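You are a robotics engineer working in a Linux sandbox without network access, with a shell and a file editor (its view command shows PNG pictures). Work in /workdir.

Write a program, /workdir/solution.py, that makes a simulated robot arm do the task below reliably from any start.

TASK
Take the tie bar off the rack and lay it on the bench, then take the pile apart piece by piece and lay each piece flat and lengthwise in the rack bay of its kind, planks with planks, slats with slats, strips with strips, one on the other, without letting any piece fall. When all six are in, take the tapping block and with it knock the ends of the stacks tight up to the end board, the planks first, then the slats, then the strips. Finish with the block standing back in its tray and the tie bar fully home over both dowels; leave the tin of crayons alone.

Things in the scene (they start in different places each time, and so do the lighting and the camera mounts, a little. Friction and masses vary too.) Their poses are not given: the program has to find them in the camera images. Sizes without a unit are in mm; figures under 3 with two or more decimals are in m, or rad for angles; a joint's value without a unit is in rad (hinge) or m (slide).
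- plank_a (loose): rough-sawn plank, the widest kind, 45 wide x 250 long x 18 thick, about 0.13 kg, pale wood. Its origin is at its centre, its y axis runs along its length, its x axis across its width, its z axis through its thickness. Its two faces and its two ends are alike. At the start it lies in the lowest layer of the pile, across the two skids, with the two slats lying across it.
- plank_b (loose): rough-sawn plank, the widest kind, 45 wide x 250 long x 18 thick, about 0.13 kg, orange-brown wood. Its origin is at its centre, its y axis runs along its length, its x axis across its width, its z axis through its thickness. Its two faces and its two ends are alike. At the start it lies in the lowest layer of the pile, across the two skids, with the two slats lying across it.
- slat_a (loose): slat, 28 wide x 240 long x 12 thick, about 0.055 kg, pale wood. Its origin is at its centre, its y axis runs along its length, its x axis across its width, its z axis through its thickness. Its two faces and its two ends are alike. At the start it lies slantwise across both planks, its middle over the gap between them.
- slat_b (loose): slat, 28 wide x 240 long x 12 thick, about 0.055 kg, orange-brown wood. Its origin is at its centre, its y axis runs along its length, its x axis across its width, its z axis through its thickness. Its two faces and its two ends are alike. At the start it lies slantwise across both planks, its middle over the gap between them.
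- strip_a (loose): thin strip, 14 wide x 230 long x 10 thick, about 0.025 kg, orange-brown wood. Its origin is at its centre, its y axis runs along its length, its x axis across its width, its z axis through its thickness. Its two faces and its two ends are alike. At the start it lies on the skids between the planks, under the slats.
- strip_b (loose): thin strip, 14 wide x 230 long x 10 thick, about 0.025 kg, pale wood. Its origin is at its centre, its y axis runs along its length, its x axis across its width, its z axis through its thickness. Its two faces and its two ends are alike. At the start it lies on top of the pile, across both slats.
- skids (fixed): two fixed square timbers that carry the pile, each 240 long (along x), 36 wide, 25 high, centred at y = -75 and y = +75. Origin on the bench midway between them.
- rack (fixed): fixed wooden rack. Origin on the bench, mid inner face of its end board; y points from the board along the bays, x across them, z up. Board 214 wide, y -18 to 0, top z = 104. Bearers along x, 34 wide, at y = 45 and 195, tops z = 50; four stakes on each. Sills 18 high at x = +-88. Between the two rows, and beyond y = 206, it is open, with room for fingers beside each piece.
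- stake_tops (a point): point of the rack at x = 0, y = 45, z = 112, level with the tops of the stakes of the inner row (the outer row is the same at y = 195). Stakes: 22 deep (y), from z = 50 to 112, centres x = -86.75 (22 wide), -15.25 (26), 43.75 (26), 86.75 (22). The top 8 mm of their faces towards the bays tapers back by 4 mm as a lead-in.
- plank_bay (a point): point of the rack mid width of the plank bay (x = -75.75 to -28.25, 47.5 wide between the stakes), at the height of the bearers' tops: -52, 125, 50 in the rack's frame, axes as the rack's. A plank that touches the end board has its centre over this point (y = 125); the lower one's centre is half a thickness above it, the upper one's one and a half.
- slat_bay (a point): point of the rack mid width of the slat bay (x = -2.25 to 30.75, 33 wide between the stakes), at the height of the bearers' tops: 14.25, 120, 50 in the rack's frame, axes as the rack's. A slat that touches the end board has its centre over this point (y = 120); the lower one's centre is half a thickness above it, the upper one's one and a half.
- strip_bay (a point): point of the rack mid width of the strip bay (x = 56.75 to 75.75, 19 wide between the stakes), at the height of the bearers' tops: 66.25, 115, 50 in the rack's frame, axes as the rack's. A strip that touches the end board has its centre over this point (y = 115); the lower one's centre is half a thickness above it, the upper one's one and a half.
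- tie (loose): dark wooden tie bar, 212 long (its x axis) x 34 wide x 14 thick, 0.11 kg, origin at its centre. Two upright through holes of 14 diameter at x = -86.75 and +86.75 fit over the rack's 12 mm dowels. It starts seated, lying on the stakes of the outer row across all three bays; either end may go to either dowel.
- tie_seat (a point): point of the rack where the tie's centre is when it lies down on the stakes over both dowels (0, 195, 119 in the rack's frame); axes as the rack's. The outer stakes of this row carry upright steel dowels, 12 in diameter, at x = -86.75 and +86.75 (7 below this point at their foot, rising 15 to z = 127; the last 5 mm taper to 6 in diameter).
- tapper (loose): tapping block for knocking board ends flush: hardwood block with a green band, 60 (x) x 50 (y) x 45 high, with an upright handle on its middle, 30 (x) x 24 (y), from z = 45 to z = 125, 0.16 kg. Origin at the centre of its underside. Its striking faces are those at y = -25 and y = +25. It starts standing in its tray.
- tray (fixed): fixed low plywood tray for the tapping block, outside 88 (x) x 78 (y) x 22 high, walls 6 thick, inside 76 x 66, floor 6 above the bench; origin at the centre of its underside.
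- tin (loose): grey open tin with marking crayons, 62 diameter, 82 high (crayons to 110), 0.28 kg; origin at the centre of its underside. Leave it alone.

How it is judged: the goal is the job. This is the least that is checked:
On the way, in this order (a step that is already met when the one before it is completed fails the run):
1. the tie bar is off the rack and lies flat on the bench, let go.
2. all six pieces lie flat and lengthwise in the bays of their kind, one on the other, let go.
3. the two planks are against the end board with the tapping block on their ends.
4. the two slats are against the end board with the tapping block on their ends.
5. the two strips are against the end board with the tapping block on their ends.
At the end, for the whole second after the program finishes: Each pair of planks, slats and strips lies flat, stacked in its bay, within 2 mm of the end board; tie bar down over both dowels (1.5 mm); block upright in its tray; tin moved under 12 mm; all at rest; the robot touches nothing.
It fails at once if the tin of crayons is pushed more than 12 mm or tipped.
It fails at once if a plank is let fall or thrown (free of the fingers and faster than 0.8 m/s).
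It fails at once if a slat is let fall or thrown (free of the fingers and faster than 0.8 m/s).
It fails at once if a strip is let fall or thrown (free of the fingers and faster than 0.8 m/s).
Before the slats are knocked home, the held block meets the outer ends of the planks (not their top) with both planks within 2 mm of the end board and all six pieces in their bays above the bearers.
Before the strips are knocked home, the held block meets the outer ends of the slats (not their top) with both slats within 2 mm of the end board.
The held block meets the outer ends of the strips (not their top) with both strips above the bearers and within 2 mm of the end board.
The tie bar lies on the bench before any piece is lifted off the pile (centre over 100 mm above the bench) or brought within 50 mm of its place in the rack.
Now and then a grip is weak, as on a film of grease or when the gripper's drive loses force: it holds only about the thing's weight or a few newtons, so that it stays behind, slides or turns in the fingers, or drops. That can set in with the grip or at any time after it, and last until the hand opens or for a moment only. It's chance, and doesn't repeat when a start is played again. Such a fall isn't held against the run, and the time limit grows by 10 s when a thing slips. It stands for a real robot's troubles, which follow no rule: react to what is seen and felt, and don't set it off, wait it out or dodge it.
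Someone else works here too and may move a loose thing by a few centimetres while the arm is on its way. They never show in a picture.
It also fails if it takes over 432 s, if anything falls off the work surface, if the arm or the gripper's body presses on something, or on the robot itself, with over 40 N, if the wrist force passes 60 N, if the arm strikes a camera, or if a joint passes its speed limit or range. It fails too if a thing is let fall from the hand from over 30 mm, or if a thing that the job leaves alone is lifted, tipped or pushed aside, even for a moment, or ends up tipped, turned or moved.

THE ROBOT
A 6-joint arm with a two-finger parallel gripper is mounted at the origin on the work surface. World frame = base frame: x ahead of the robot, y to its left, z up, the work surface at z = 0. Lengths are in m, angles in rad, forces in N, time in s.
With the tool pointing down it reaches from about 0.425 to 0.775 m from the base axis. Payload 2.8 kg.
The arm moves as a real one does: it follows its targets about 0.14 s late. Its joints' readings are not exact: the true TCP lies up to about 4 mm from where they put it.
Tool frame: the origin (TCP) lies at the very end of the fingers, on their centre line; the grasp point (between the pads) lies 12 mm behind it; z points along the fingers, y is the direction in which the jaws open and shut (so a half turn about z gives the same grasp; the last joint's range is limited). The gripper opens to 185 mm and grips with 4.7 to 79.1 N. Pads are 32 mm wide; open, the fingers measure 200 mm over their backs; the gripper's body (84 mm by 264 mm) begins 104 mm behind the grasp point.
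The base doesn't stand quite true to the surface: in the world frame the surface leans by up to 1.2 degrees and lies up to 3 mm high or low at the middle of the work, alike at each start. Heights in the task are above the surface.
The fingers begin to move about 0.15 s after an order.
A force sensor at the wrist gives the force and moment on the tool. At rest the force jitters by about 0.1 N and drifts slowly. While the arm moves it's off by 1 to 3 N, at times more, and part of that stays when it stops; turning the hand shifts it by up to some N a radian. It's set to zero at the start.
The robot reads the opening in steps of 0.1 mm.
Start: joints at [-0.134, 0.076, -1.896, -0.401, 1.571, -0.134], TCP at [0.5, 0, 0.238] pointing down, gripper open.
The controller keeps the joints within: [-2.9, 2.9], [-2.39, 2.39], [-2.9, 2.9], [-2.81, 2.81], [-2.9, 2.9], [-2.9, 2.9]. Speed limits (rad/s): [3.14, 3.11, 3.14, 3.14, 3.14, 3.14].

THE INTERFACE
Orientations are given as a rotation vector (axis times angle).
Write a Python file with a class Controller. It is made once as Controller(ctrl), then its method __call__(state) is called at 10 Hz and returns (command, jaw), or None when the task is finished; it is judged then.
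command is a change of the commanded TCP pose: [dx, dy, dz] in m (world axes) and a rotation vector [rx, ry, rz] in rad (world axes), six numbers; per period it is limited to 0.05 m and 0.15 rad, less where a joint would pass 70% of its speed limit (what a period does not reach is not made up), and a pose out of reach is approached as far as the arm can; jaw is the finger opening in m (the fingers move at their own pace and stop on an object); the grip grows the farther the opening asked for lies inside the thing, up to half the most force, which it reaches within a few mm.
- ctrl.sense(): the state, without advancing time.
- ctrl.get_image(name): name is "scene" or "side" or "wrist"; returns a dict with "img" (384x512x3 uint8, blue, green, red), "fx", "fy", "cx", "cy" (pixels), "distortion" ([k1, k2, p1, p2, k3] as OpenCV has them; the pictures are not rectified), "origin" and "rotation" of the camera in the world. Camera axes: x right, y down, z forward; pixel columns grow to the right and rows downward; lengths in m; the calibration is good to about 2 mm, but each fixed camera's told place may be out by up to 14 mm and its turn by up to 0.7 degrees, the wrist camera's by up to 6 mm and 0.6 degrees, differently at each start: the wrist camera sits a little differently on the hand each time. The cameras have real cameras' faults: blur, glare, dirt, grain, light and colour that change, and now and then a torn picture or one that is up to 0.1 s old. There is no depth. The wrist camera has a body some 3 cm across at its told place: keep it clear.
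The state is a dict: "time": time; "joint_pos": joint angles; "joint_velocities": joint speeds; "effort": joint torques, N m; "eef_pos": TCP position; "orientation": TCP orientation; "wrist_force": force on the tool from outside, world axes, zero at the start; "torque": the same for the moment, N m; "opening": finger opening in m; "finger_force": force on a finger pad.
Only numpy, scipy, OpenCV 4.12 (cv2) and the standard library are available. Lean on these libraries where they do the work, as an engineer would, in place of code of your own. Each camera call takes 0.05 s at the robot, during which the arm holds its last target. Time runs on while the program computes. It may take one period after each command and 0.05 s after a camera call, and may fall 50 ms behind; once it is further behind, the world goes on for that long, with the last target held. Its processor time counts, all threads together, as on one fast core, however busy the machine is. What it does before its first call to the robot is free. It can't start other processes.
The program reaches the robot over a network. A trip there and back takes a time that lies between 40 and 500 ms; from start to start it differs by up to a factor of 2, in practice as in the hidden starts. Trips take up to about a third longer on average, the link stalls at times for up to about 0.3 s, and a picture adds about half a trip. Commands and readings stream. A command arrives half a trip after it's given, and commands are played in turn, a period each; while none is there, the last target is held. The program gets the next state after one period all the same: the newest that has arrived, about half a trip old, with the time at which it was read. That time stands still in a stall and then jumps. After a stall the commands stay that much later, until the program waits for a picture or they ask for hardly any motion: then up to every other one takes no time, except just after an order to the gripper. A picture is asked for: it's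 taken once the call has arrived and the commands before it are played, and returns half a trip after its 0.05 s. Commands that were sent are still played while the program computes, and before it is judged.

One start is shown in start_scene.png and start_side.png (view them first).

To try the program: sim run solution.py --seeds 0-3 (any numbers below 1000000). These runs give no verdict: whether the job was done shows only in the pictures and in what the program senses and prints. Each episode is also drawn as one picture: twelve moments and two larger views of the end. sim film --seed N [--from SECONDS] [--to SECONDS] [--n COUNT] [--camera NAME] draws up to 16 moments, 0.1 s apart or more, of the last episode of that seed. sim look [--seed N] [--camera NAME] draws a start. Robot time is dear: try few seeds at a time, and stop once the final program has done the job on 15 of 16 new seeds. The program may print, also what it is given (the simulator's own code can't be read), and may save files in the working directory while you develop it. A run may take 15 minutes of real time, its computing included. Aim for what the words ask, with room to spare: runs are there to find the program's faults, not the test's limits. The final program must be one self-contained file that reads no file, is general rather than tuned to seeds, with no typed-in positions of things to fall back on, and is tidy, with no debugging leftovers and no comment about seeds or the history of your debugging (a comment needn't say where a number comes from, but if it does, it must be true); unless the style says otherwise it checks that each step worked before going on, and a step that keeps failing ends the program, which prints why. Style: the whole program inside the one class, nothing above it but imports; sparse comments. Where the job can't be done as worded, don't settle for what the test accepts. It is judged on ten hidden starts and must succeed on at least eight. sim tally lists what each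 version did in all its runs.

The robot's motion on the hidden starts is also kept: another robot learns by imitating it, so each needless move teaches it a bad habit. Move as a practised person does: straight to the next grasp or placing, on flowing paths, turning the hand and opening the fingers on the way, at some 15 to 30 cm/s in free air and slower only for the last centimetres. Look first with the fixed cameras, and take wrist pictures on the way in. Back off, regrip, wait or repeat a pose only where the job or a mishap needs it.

```bash
cd /workdir; ls -la; sim --help; nproc; python3 -V
```

View /workdir/start_scene.png

View /workdir/start_side.png

```text
total 728
drwxr-xr-x  3 agent agent   4096 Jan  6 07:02 .
drwxr-xr-x 23 root  root    4096 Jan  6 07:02 ..
drwxr-xr-x  2 agent agent   4096 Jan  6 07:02 pics
-rw-r--r--  1 agent agent 415759 Jan  1  1970 start_scene.png
-rw-r--r--  1 agent agent 314093 Jan  1  1970 start_side.png
usage: sim [-h] {run,look,film,tally} ...

positional arguments:
  {run,look,film,tally}

options:
  -h, --help            show this help message and exit
4
Python 3.13.15
```

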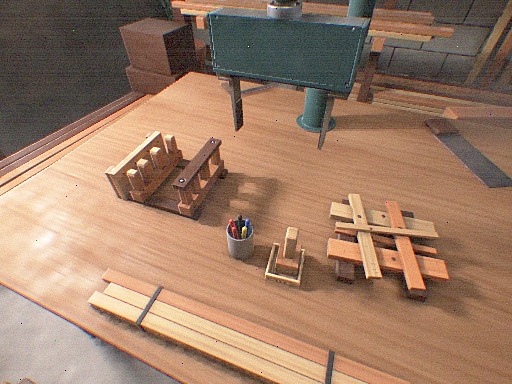

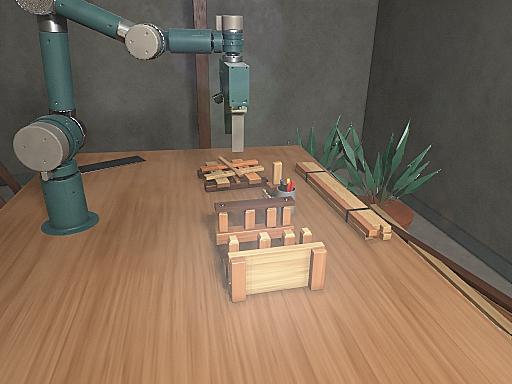

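```bash
cd /workdir; for c in run look film tally; do sim $c --help; done; ls pics; python3 -c "import scipy,numpy,cv2;print(scipy.__version__,numpy.__version__,cv2.__version__)"; pip list 2>/dev/null; sim tally
```

```text
usage: sim run [-h] [--seeds SEEDS] [--film] program

positional arguments:
  program

options:
  -h, --help     show this help message and exit
  --seeds SEEDS
  --film
usage: sim look [-h] [--seed SEED] [--camera CAMERA]

options:
  -h, --help       show this help message and exit
  --seed SEED
  --camera CAMERA
usage: sim film [-h] [--seed SEED] [--from START] [--to STOP] [--n N]
                [--camera CAMERA]

options:
  -h, --help       show this help message and exit
  --seed SEED
  --from START
  --to STOP
  --n N
  --camera CAMERA
usage: sim tally [-h] [program]

positional arguments:
  program

options:
  -h, --help  show this help message and exit
1.16.1 2.3.5 4.12.0
no runs yet
```

```bash
cd /workdir; mkdir -p d; cat > probe0.py <<'E'
import numpy as np, pickle, time, os
class Controller:
    def __init__(s, ctrl):
        s.c=ctrl
    def __call__(s, st):
        o={'st':st}
        for n in ('scene','side','wrist'):
            o[n]=[s.c.get_image(n) for _ in range(2)]
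            print(n,{k:np.round(v,4).tolist() for k,v in o[n][0].items() if k!='img'}, s.c.sense()['time'])
        print(st)
        k=len([f for f in os.listdir('d') if f.startswith('s0_')])
        pickle.dump(o,open('d/s0_%d_%d.pkl'%(time.time()*1000%1e8,os.getpid()),'wb'))
        return None
E
sim run probe0.py --seeds 0-7; ls d pics
```

```text
seed 0: ran (5.29 s)
  peaks (forces smoothed over 0.04 s; joint_speed as a share of its limit): {'wrist_N': 0.03, 'joint_speed': 0.0}
  printed:
    scene {'fx': 265.7067, 'fy': 265.7067, 'cx': 255.5, 'cy': 191.5, 'distortion': [0.0016, 0.0, 0.0, 0.0, 0.0], 'origin': [0.9943, 0.138, 0.5784], 'rotation': [-1.3999, -2.1647, 0.8873]} 1.1833
    side {'fx': 368.848, 'fy': 368.7307, 'cx': 257.58, 'cy': 191.2493, 'distortion': [0.0076, -0.0499, -0.0001, -0.0005, 0.0331], 'origin': [0.3514, -1.0889, 0.5522], 'rotation': [-1.9672, 0.2326, -0.1187]} 2.4833
    wrist {'fx': 214.24, 'fy': 229.536, 'cx': 246.348, 'cy': 183.852, 'distortion': [0.0, 0.0, 0.0, 0.0, 0.0], 'origin': [0.5789, -0.0159, 0.4474], 'rotation': [2.0907, -2.0886, -0.2598]} 3.8083
    {'time': 0.0, 'joint_pos': array([-0.13401639,  0.07674845, -1.89645285, -0.40047963,  1.5707896 ,
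           -0.13400714]), 'joint_velocities': array([ 0.00061502, -0.00046039, -0.0012999 , -0.00031431, -0.00076761,
            0.00059492]), 'effort': array([ 3.61865885e-01, -2.04413871e+01,  1.80907493e+01, -5.40271790e+00,
            3.55562332e-02,  2.27063102e-03]), 'eef_pos': array([4.9951853e-01, 7.5332941e-05, 2.3771240e-01]), 'orientation': array([-3.14134064e+00,  1.45207468e-05,  2.99837554e-03]), 'wrist_force': array([0., 0., 0.]), 'torque': array([-7.92672645e-05, -1.11531574e-03,  6.74666088e-04]), 'finger_force': 0.0, 'opening': 0.18462800000000001}
seed 1: ran (3.93 s, 0.06 s of it while the program computed)
  peaks (forces smoothed over 0.04 s; joint_speed as a share of its limit): {'wrist_N': 0.03, 'joint_speed': 0.0}
  printed:
    scene {'fx': 265.7067, 'fy': 265.7067, 'cx': 255.5, 'cy': 191.5, 'distortion': [0.0016, 0.0, 0.0, 0.0, 0.0], 'origin': [0.9818, 0.1609, 0.5709], 'rotation': [-1.3739, -2.2557, 0.8885]} 0.7333
    side {'fx': 368.848, 'fy': 368.7307, 'cx': 257.58, 'cy': 191.2493, 'distortion': [0.0076, -0.0499, -0.0001, -0.0005, 0.0331], 'origin': [0.3681, -1.0923, 0.5489], 'rotation': [-1.9612, 0.1959, -0.1088]} 1.5833
    wrist {'fx': 214.24, 'fy': 229.536, 'cx': 246.348, 'cy': 183.852, 'distortion': [0.0, 0.0, 0.0, 0.0, 0.0], 'origin': [0.5789, -0.0159, 0.4474], 'rotation': [2.0907, -2.0886, -0.2598]} 2.4667
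    {'time': 0.0, 'joint_pos': array([-0.13401314,  0.07675143, -1.89645739, -0.40048287,  1.57079052,
           -0.13399853]), 'joint_velocities': array([-0.00027785,  0.00016903, -0.00110946,  0.00016933,  0.00171699,
            0.00172152]), 'effort': array([ 3.62976301e-01, -2.04481018e+01,  1.80932837e+01, -5.40195745e+00,
            4.12146643e-02,  4.99084574e-03]), 'eef_pos': array([4.99517639e-01, 7.73376051e-05, 2.37709491e-01]), 'orientation': array([-3.14133917e+00,  2.29285220e-05,  3.00484644e-03]), 'wrist_force': array([0., 0., 0.]), 'torque': array([0.01292714, 0.0086176 , 0.00487109]), 'finger_force': 0.0, 'opening': 0.18462800000000001}
seed 2: ran (4.94 s)
  peaks (forces smoothed over 0.04 s; joint_speed as a share of its limit): {'wrist_N': 0.03, 'joint_speed': 0.0}
  printed:
    scene {'fx': 265.7067, 'fy': 265.7067, 'cx': 255.5, 'cy': 191.5, 'distortion': [0.0016, 0.0, 0.0, 0.0, 0.0], 'origin': [0.9641, 0.1704, 0.5647], 'rotation': [-1.3381, -2.2285, 0.89]} 0.9667
    side {'fx': 368.848, 'fy': 368.7307, 'cx': 257.58, 'cy': 191.2493, 'distortion': [0.0076, -0.0499, -0.0001, -0.0005, 0.0331], 'origin': [0.3553, -1.0763, 0.5583], 'rotation': [-1.9516, 0.1795, -0.1532]} 2.225
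    wrist {'fx': 214.24, 'fy': 229.536, 'cx': 246.348, 'cy': 183.852, 'distortion': [0.0, 0.0, 0.0, 0.0, 0.0], 'origin': [0.5789, -0.0159, 0.4474], 'rotation': [2.0907, -2.0886, -0.2598]} 3.45
    {'time': 0.0, 'joint_pos': array([-0.13400876,  0.07675154, -1.89645529, -0.40047993,  1.57078698,
           -0.13399592]), 'joint_velocities': array([-0.00043887, -0.00063711,  0.00081419,  0.00068893,  0.00109136,
           -0.00035449]), 'effort': array([ 3.61884280e-01, -2.04526155e+01,  1.80905492e+01, -5.40281998e+00,
            3.60208663e-02, -3.46612882e-03]), 'eef_pos': array([4.99517495e-01, 7.85455985e-05, 2.37709792e-01]), 'orientation': array([-3.14134255e+00,  2.01446536e-05,  3.00707874e-03]), 'wrist_force': array([0., 0., 0.]), 'torque': array([-0.00019845,  0.00187803,  0.00141621]), 'finger_force': 0.0, 'opening': 0.18462800000000001}
seed 3: ran (4.34 s)
  peaks (forces smoothed over 0.04 s; joint_speed as a share of its limit): {'wrist_N': 0.03, 'joint_speed': 0.0}
  printed:
    scene {'fx': 265.7067, 'fy': 265.7067, 'cx': 255.5, 'cy': 191.5, 'distortion': [0.0016, 0.0, 0.0, 0.0, 0.0], 'origin': [0.9837, 0.172, 0.5657], 'rotation': [-1.3261, -2.222, 0.952]} 0.825
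    side {'fx': 368.848, 'fy': 368.7307, 'cx': 257.58, 'cy': 191.2493, 'distortion': [0.0076, -0.0499, -0.0001, -0.0005, 0.0331], 'origin': [0.3686, -1.0708, 0.5483], 'rotation': [-1.9806, 0.175, -0.1292]} 1.8417
    wrist {'fx': 214.24, 'fy': 229.536, 'cx': 246.348, 'cy': 183.852, 'distortion': [0.0, 0.0, 0.0, 0.0, 0.0], 'origin': [0.5789, -0.0159, 0.4474], 'rotation': [2.0907, -2.0886, -0.2598]} 2.8917
    {'time': 0.0, 'joint_pos': array([-0.13401191,  0.07675096, -1.89645854, -0.4004803 ,  1.5707949 ,
           -0.13400025]), 'joint_velocities': array([-6.51505220e-04,  5.86545963e-04,  1.34419382e-04,  9.45947275e-04,
            5.39252201e-05, -5.12766260e-05]), 'effort': array([ 3.57598528e-01, -2.04601989e+01,  1.80893956e+01, -5.39707519e+00,
            3.84372117e-02, -5.11923641e-04]), 'eef_pos': array([4.99516656e-01, 7.93168624e-05, 2.37708642e-01]), 'orientation': array([-3.14133439e+00,  1.83205513e-05,  3.00897921e-03]), 'wrist_force': array([0., 0., 0.]), 'torque': array([-0.01017682,  0.00159397,  0.00775805]), 'finger_force': 0.0, 'opening': 0.18462800000000001}
seed 4: ran (4.55 s)
  peaks (forces smoothed over 0.04 s; joint_speed as a share of its limit): {'wrist_N': 0.03, 'joint_speed': 0.0}
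  printed:
    scene {'fx': 265.7067, 'fy': 265.7067, 'cx': 255.5, 'cy': 191.5, 'distortion': [0.0016, 0.0, 0.0, 0.0, 0.0], 'origin': [1.0064, 0.1603, 0.5669], 'rotation': [-1.3388, -2.1252, 0.9662]} 0.9917
    side {'fx': 368.848, 'fy': 368.7307, 'cx': 257.58, 'cy': 191.2493, 'distortion': [0.0076, -0.0499, -0.0001, -0.0005, 0.0331], 'origin': [0.3442, -1.0836, 0.5473], 'rotation': [-1.9691, 0.2545, -0.1282]} 2.0417
    wrist {'fx': 214.24, 'fy': 229.536, 'cx': 246.348, 'cy': 183.852, 'distortion': [0.0, 0.0, 0.0, 0.0, 0.0], 'origin': [0.5789, -0.0158, 0.4474], 'rotation': [2.0907, -2.0886, -0.2598]} 3.1083
    {'time': 0.0, 'joint_pos': array([-0.13401237,  0.07675157, -1.89645621, -0.40047769,  1.5707912 ,
           -0.13400047]), 'joint_velocities': array([-0.00017176,  0.00024717, -0.00037414, -0.00035327, -0.00028694,
            0.00090205]), 'effort': array([ 3.60991270e-01, -2.04565885e+01,  1.80893727e+01, -5.40078935e+00,
            3.14414698e-02, -2.57969845e-03]), 'eef_pos': array([4.99516676e-01, 7.80418054e-05, 2.37708876e-01]), 'orientation': array([-3.14133793e+00,  1.86843340e-05,  3.01114266e-03]), 'wrist_force': array([0., 0., 0.]), 'torque': array([ 0.00180529, -0.00337649,  0.01580032]), 'finger_force': 0.0, 'opening': 0.18462800000000001}
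seed 5: ran (4.0 s, 0.06 s of it while the program computed)
  peaks (forces smoothed over 0.04 s; joint_speed as a share of its limit): {'wrist_N': 0.03, 'joint_speed': 0.0}
  printed:
    scene {'fx': 265.7067, 'fy': 265.7067, 'cx': 255.5, 'cy': 191.5, 'distortion': [0.0016, 0.0, 0.0, 0.0, 0.0], 'origin': [1.0102, 0.1641, 0.571], 'rotation': [-1.3392, -2.1925, 0.9543]} 0.875
    side {'fx': 368.848, 'fy': 368.7307, 'cx': 257.58, 'cy': 191.2493, 'distortion': [0.0076, -0.0499, -0.0001, -0.0005, 0.0331], 'origin': [0.3538, -1.0931, 0.5718], 'rotation': [-1.9597, 0.1974, -0.1049]} 1.65
    wrist {'fx': 214.24, 'fy': 229.536, 'cx': 246.348, 'cy': 183.852, 'distortion': [0.0, 0.0, 0.0, 0.0, 0.0], 'origin': [0.5789, -0.0159, 0.4474], 'rotation': [2.0907, -2.0886, -0.2598]} 2.5083
    {'time': 0.0, 'joint_pos': array([-0.13401167,  0.07674812, -1.89645706, -0.40048526,  1.57079181,
           -0.13400456]), 'joint_velocities': array([ 0.00032021,  0.0013041 , -0.00063637, -0.00092935,  0.00070694,
            0.00057462]), 'effort': array([ 3.61497769e-01, -2.04659734e+01,  1.80842438e+01, -5.39842923e+00,
            3.00671332e-02,  2.60634443e-03]), 'eef_pos': array([4.99518563e-01, 7.83125268e-05, 2.37711791e-01]), 'orientation': array([-3.14133869e+00,  1.11616795e-05,  2.99517624e-03]), 'wrist_force': array([0., 0., 0.]), 'torque': array([-0.01520608, -0.00534815, -0.00129729]), 'finger_force': 0.0, 'opening': 0.18462800000000001}
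seed 6: ran (3.99 s)
  peaks (forces smoothed over 0.04 s; joint_speed as a share of its limit): {'wrist_N': 0.03, 'joint_speed': 0.0}
  printed:
    scene {'fx': 265.7067, 'fy': 265.7067, 'cx': 255.5, 'cy': 191.5, 'distortion': [0.0016, 0.0, 0.0, 0.0, 0.0], 'origin': [0.9983, 0.1727, 0.5816], 'rotation': [-1.3527, -2.1999, 0.9128]} 0.7417
    side {'fx': 368.848, 'fy': 368.7307, 'cx': 257.58, 'cy': 191.2493, 'distortion': [0.0076, -0.0499, -0.0001, -0.0005, 0.0331], 'origin': [0.3496, -1.0578, 0.5445], 'rotation': [-1.9637, 0.2098, -0.1416]} 1.7083
    wrist {'fx': 214.24, 'fy': 229.536, 'cx': 246.348, 'cy': 183.852, 'distortion': [0.0, 0.0, 0.0, 0.0, 0.0], 'origin': [0.5789, -0.0159, 0.4474], 'rotation': [2.0907, -2.0886, -0.2598]} 2.5667
    {'time': 0.0, 'joint_pos': array([-0.13401668,  0.07674758, -1.89645718, -0.4004817 ,  1.5707859 ,
           -0.13399648]), 'joint_velocities': array([-7.28643719e-04,  1.05463441e-03,  8.82380927e-05, -4.55220466e-04,
           -1.04652628e-04,  9.98378952e-04]), 'effort': array([ 3.59398993e-01, -2.04571289e+01,  1.80902104e+01, -5.39599073e+00,
            4.09214475e-02,  2.51211394e-03]), 'eef_pos': array([4.99517321e-01, 7.43053459e-05, 2.37711246e-01]), 'orientation': array([-3.14134413e+00,  3.17084209e-05,  3.00132532e-03]), 'wrist_force': array([0., 0., 0.]), 'torque': array([ 0.00188079, -0.01017615,  0.00701683]), 'finger_force': 0.0, 'opening': 0.18462800000000001}
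seed 7: ran (4.89 s)
  peaks (forces smoothed over 0.04 s; joint_speed as a share of its limit): {'wrist_N': 0.03, 'joint_speed': 0.0}
  printed:
    scene {'fx': 265.7067, 'fy': 265.7067, 'cx': 255.5, 'cy': 191.5, 'distortion': [0.0016, 0.0, 0.0, 0.0, 0.0], 'origin': [0.967, 0.1505, 0.5486], 'rotation': [-1.3993, -2.1957, 0.9113]} 1.0333
    side {'fx': 368.848, 'fy': 368.7307, 'cx': 257.58, 'cy': 191.2493, 'distortion': [0.0076, -0.0499, -0.0001, -0.0005, 0.0331], 'origin': [0.342, -1.0904, 0.551], 'rotation': [-1.9655, 0.2296, -0.1044]} 2.225
    wrist {'fx': 214.24, 'fy': 229.536, 'cx': 246.348, 'cy': 183.852, 'distortion': [0.0, 0.0, 0.0, 0.0, 0.0], 'origin': [0.5789, -0.0158, 0.4474], 'rotation': [2.0907, -2.0886, -0.2598]} 3.4333
    {'time': 0.0, 'joint_pos': array([-0.13401549,  0.07675168, -1.89645787, -0.40048651,  1.57079122,
           -0.1340035 ]), 'joint_velocities': array([-5.45515314e-04, -9.80358118e-06,  6.13384314e-05,  3.39347929e-04,
            1.37962611e-03, -1.51431266e-04]), 'effort': array([ 3.60858309e-01, -2.04513557e+01,  1.80860600e+01, -5.39110736e+00,
            3.20972760e-02, -6.89873232e-03]), 'eef_pos': array([4.99518484e-01, 7.62468472e-05, 2.37709915e-01]), 'orientation': array([-3.14133886e+00,  1.88192266e-05,  3.00015981e-03]), 'wrist_force': array([0., 0., 0.]), 'torque': array([ 0.01199183, -0.00417985, -0.01107211]), 'finger_force': 0.0, 'opening': 0.18462800000000001}
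8 run
d:
s0_18993209_900.pkl
s0_18993247_901.pkl
s0_18993746_899.pkl
s0_18993751_904.pkl
s0_19002805_2192.pkl
s0_19003220_2195.pkl
s0_19003524_2189.pkl
s0_19004727_2198.pkl

pics:
```

```bash
cd /workdir; cat > m0.py <<'E'
import pickle,glob,cv2,numpy as np,os
org=[.9943,.9818,.9641,.9837,1.0064,1.0102,.9983,.967]
for f in glob.glob('d/s0_*_*.pkl'):
    o=pickle.load(open(f,'rb')); k=np.argmin(abs(np.array(org)-o['scene'][0]['origin'][0])); os.rename(f,'d/start%d.pkl'%k)
D=[pickle.load(open('d/start%d.pkl'%k,'rb')) for k in range(8)]
for n in ('scene','side','wrist'):
    ims=[d[n][0]['img'] for d in D]
    cv2.imwrite('pics/%s.png'%n,np.vstack([np.hstack(ims[:4]),np.hstack(ims[4:])]))
E
python3 m0.py
```

View /workdir/pics/scene.png

View /workdir/pics/side.png

View /workdir/pics/wrist.png

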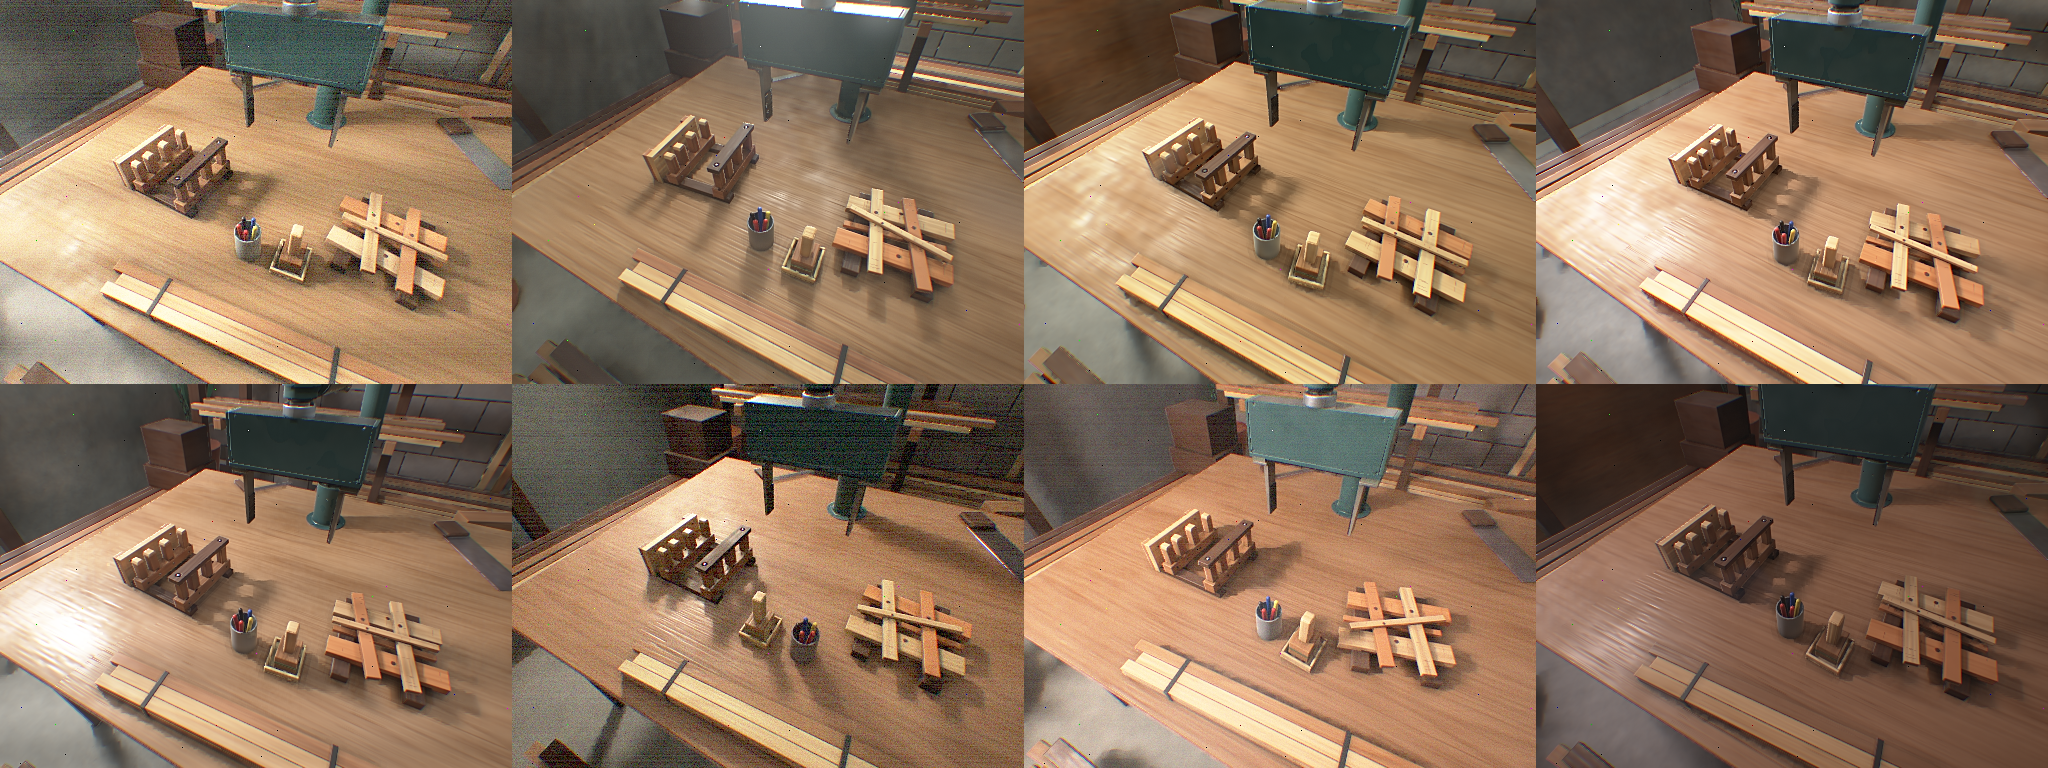

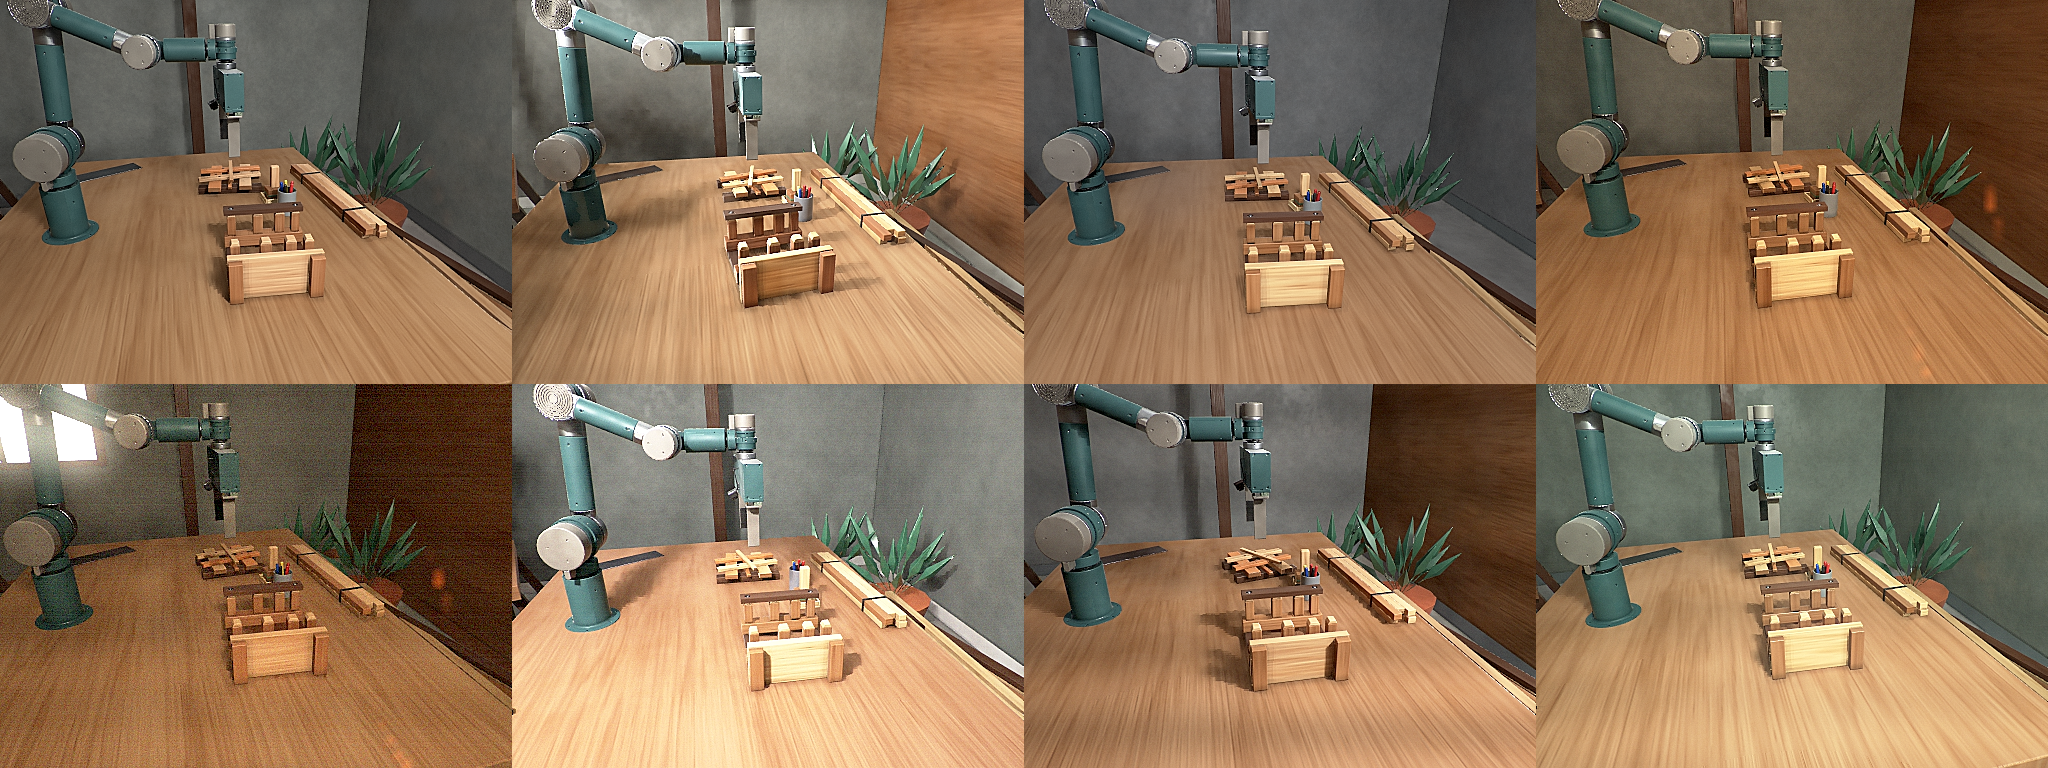

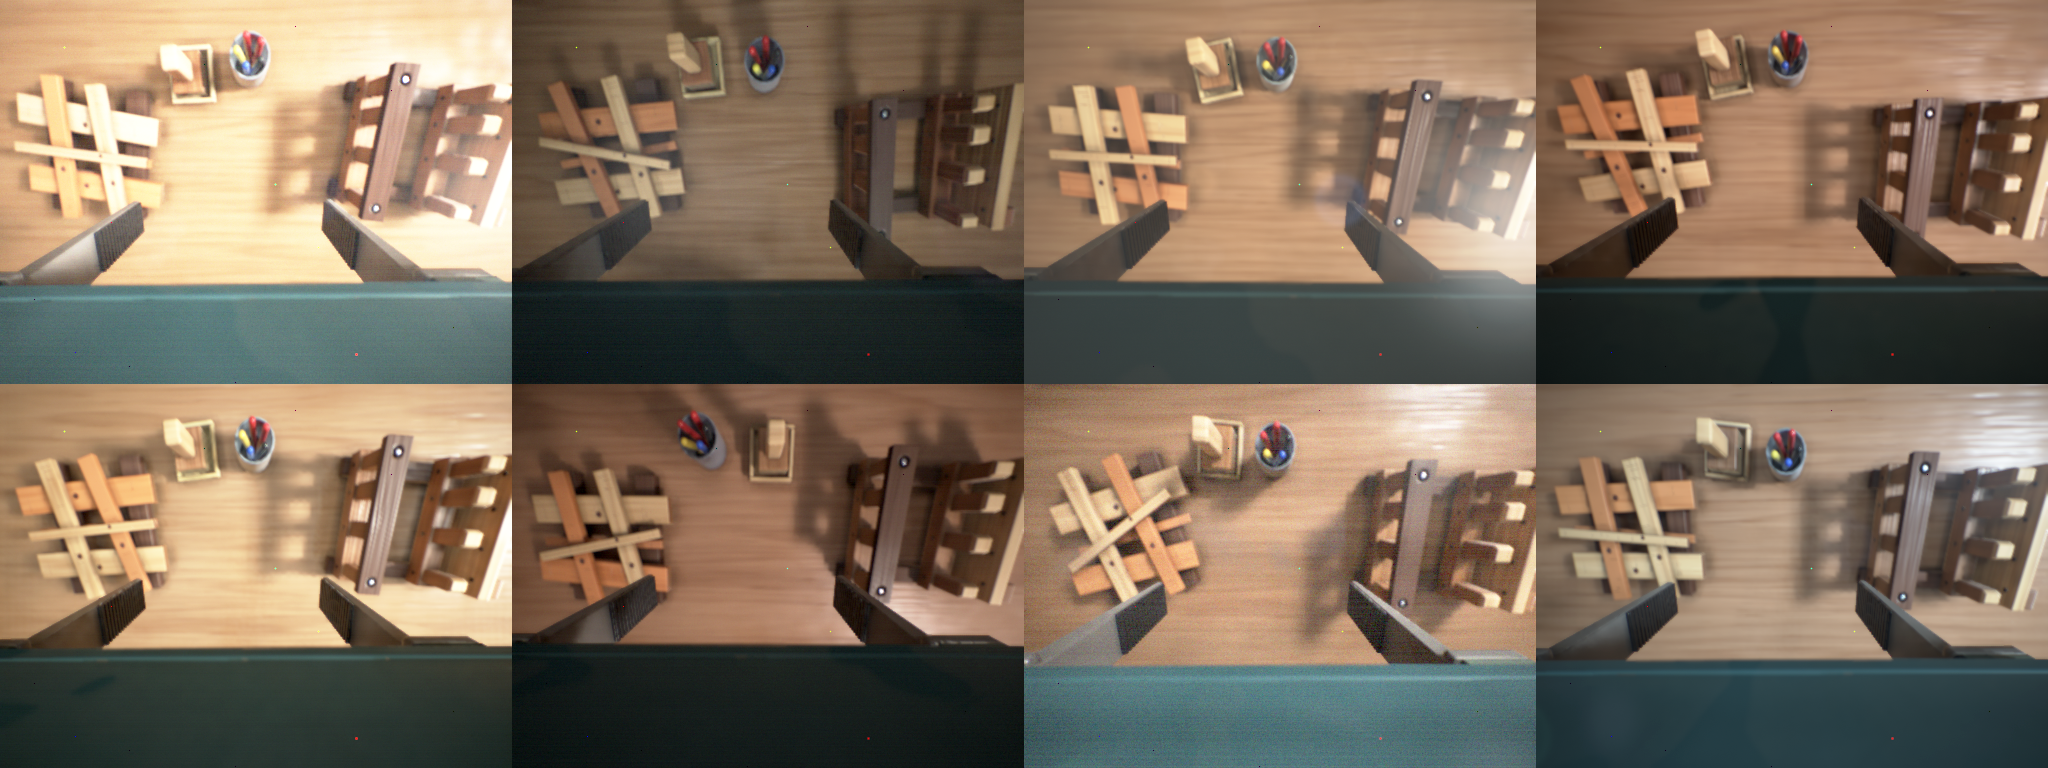

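```bash
cd /workdir; cat > m1.py <<'E'
import pickle,cv2,numpy as np
D=[pickle.load(open('d/start%d.pkl'%k,'rb')) for k in range(8)]
z=lambda im,s:cv2.resize(im,None,fx=s,fy=s,interpolation=cv2.INTER_CUBIC)
cv2.imwrite('pics/a.png',z(D[4]['wrist'][0]['img'],3.5))
cv2.imwrite('pics/b.png',z(D[3]['scene'][0]['img'][100:330,110:480],5))
cv2.imwrite('pics/c.png',z(D[2]['side'][0]['img'][130:330,170:370],6))
E
python3 m1.py
```

View /workdir/pics/a.png

View /workdir/pics/b.png

View /workdir/pics/c.png

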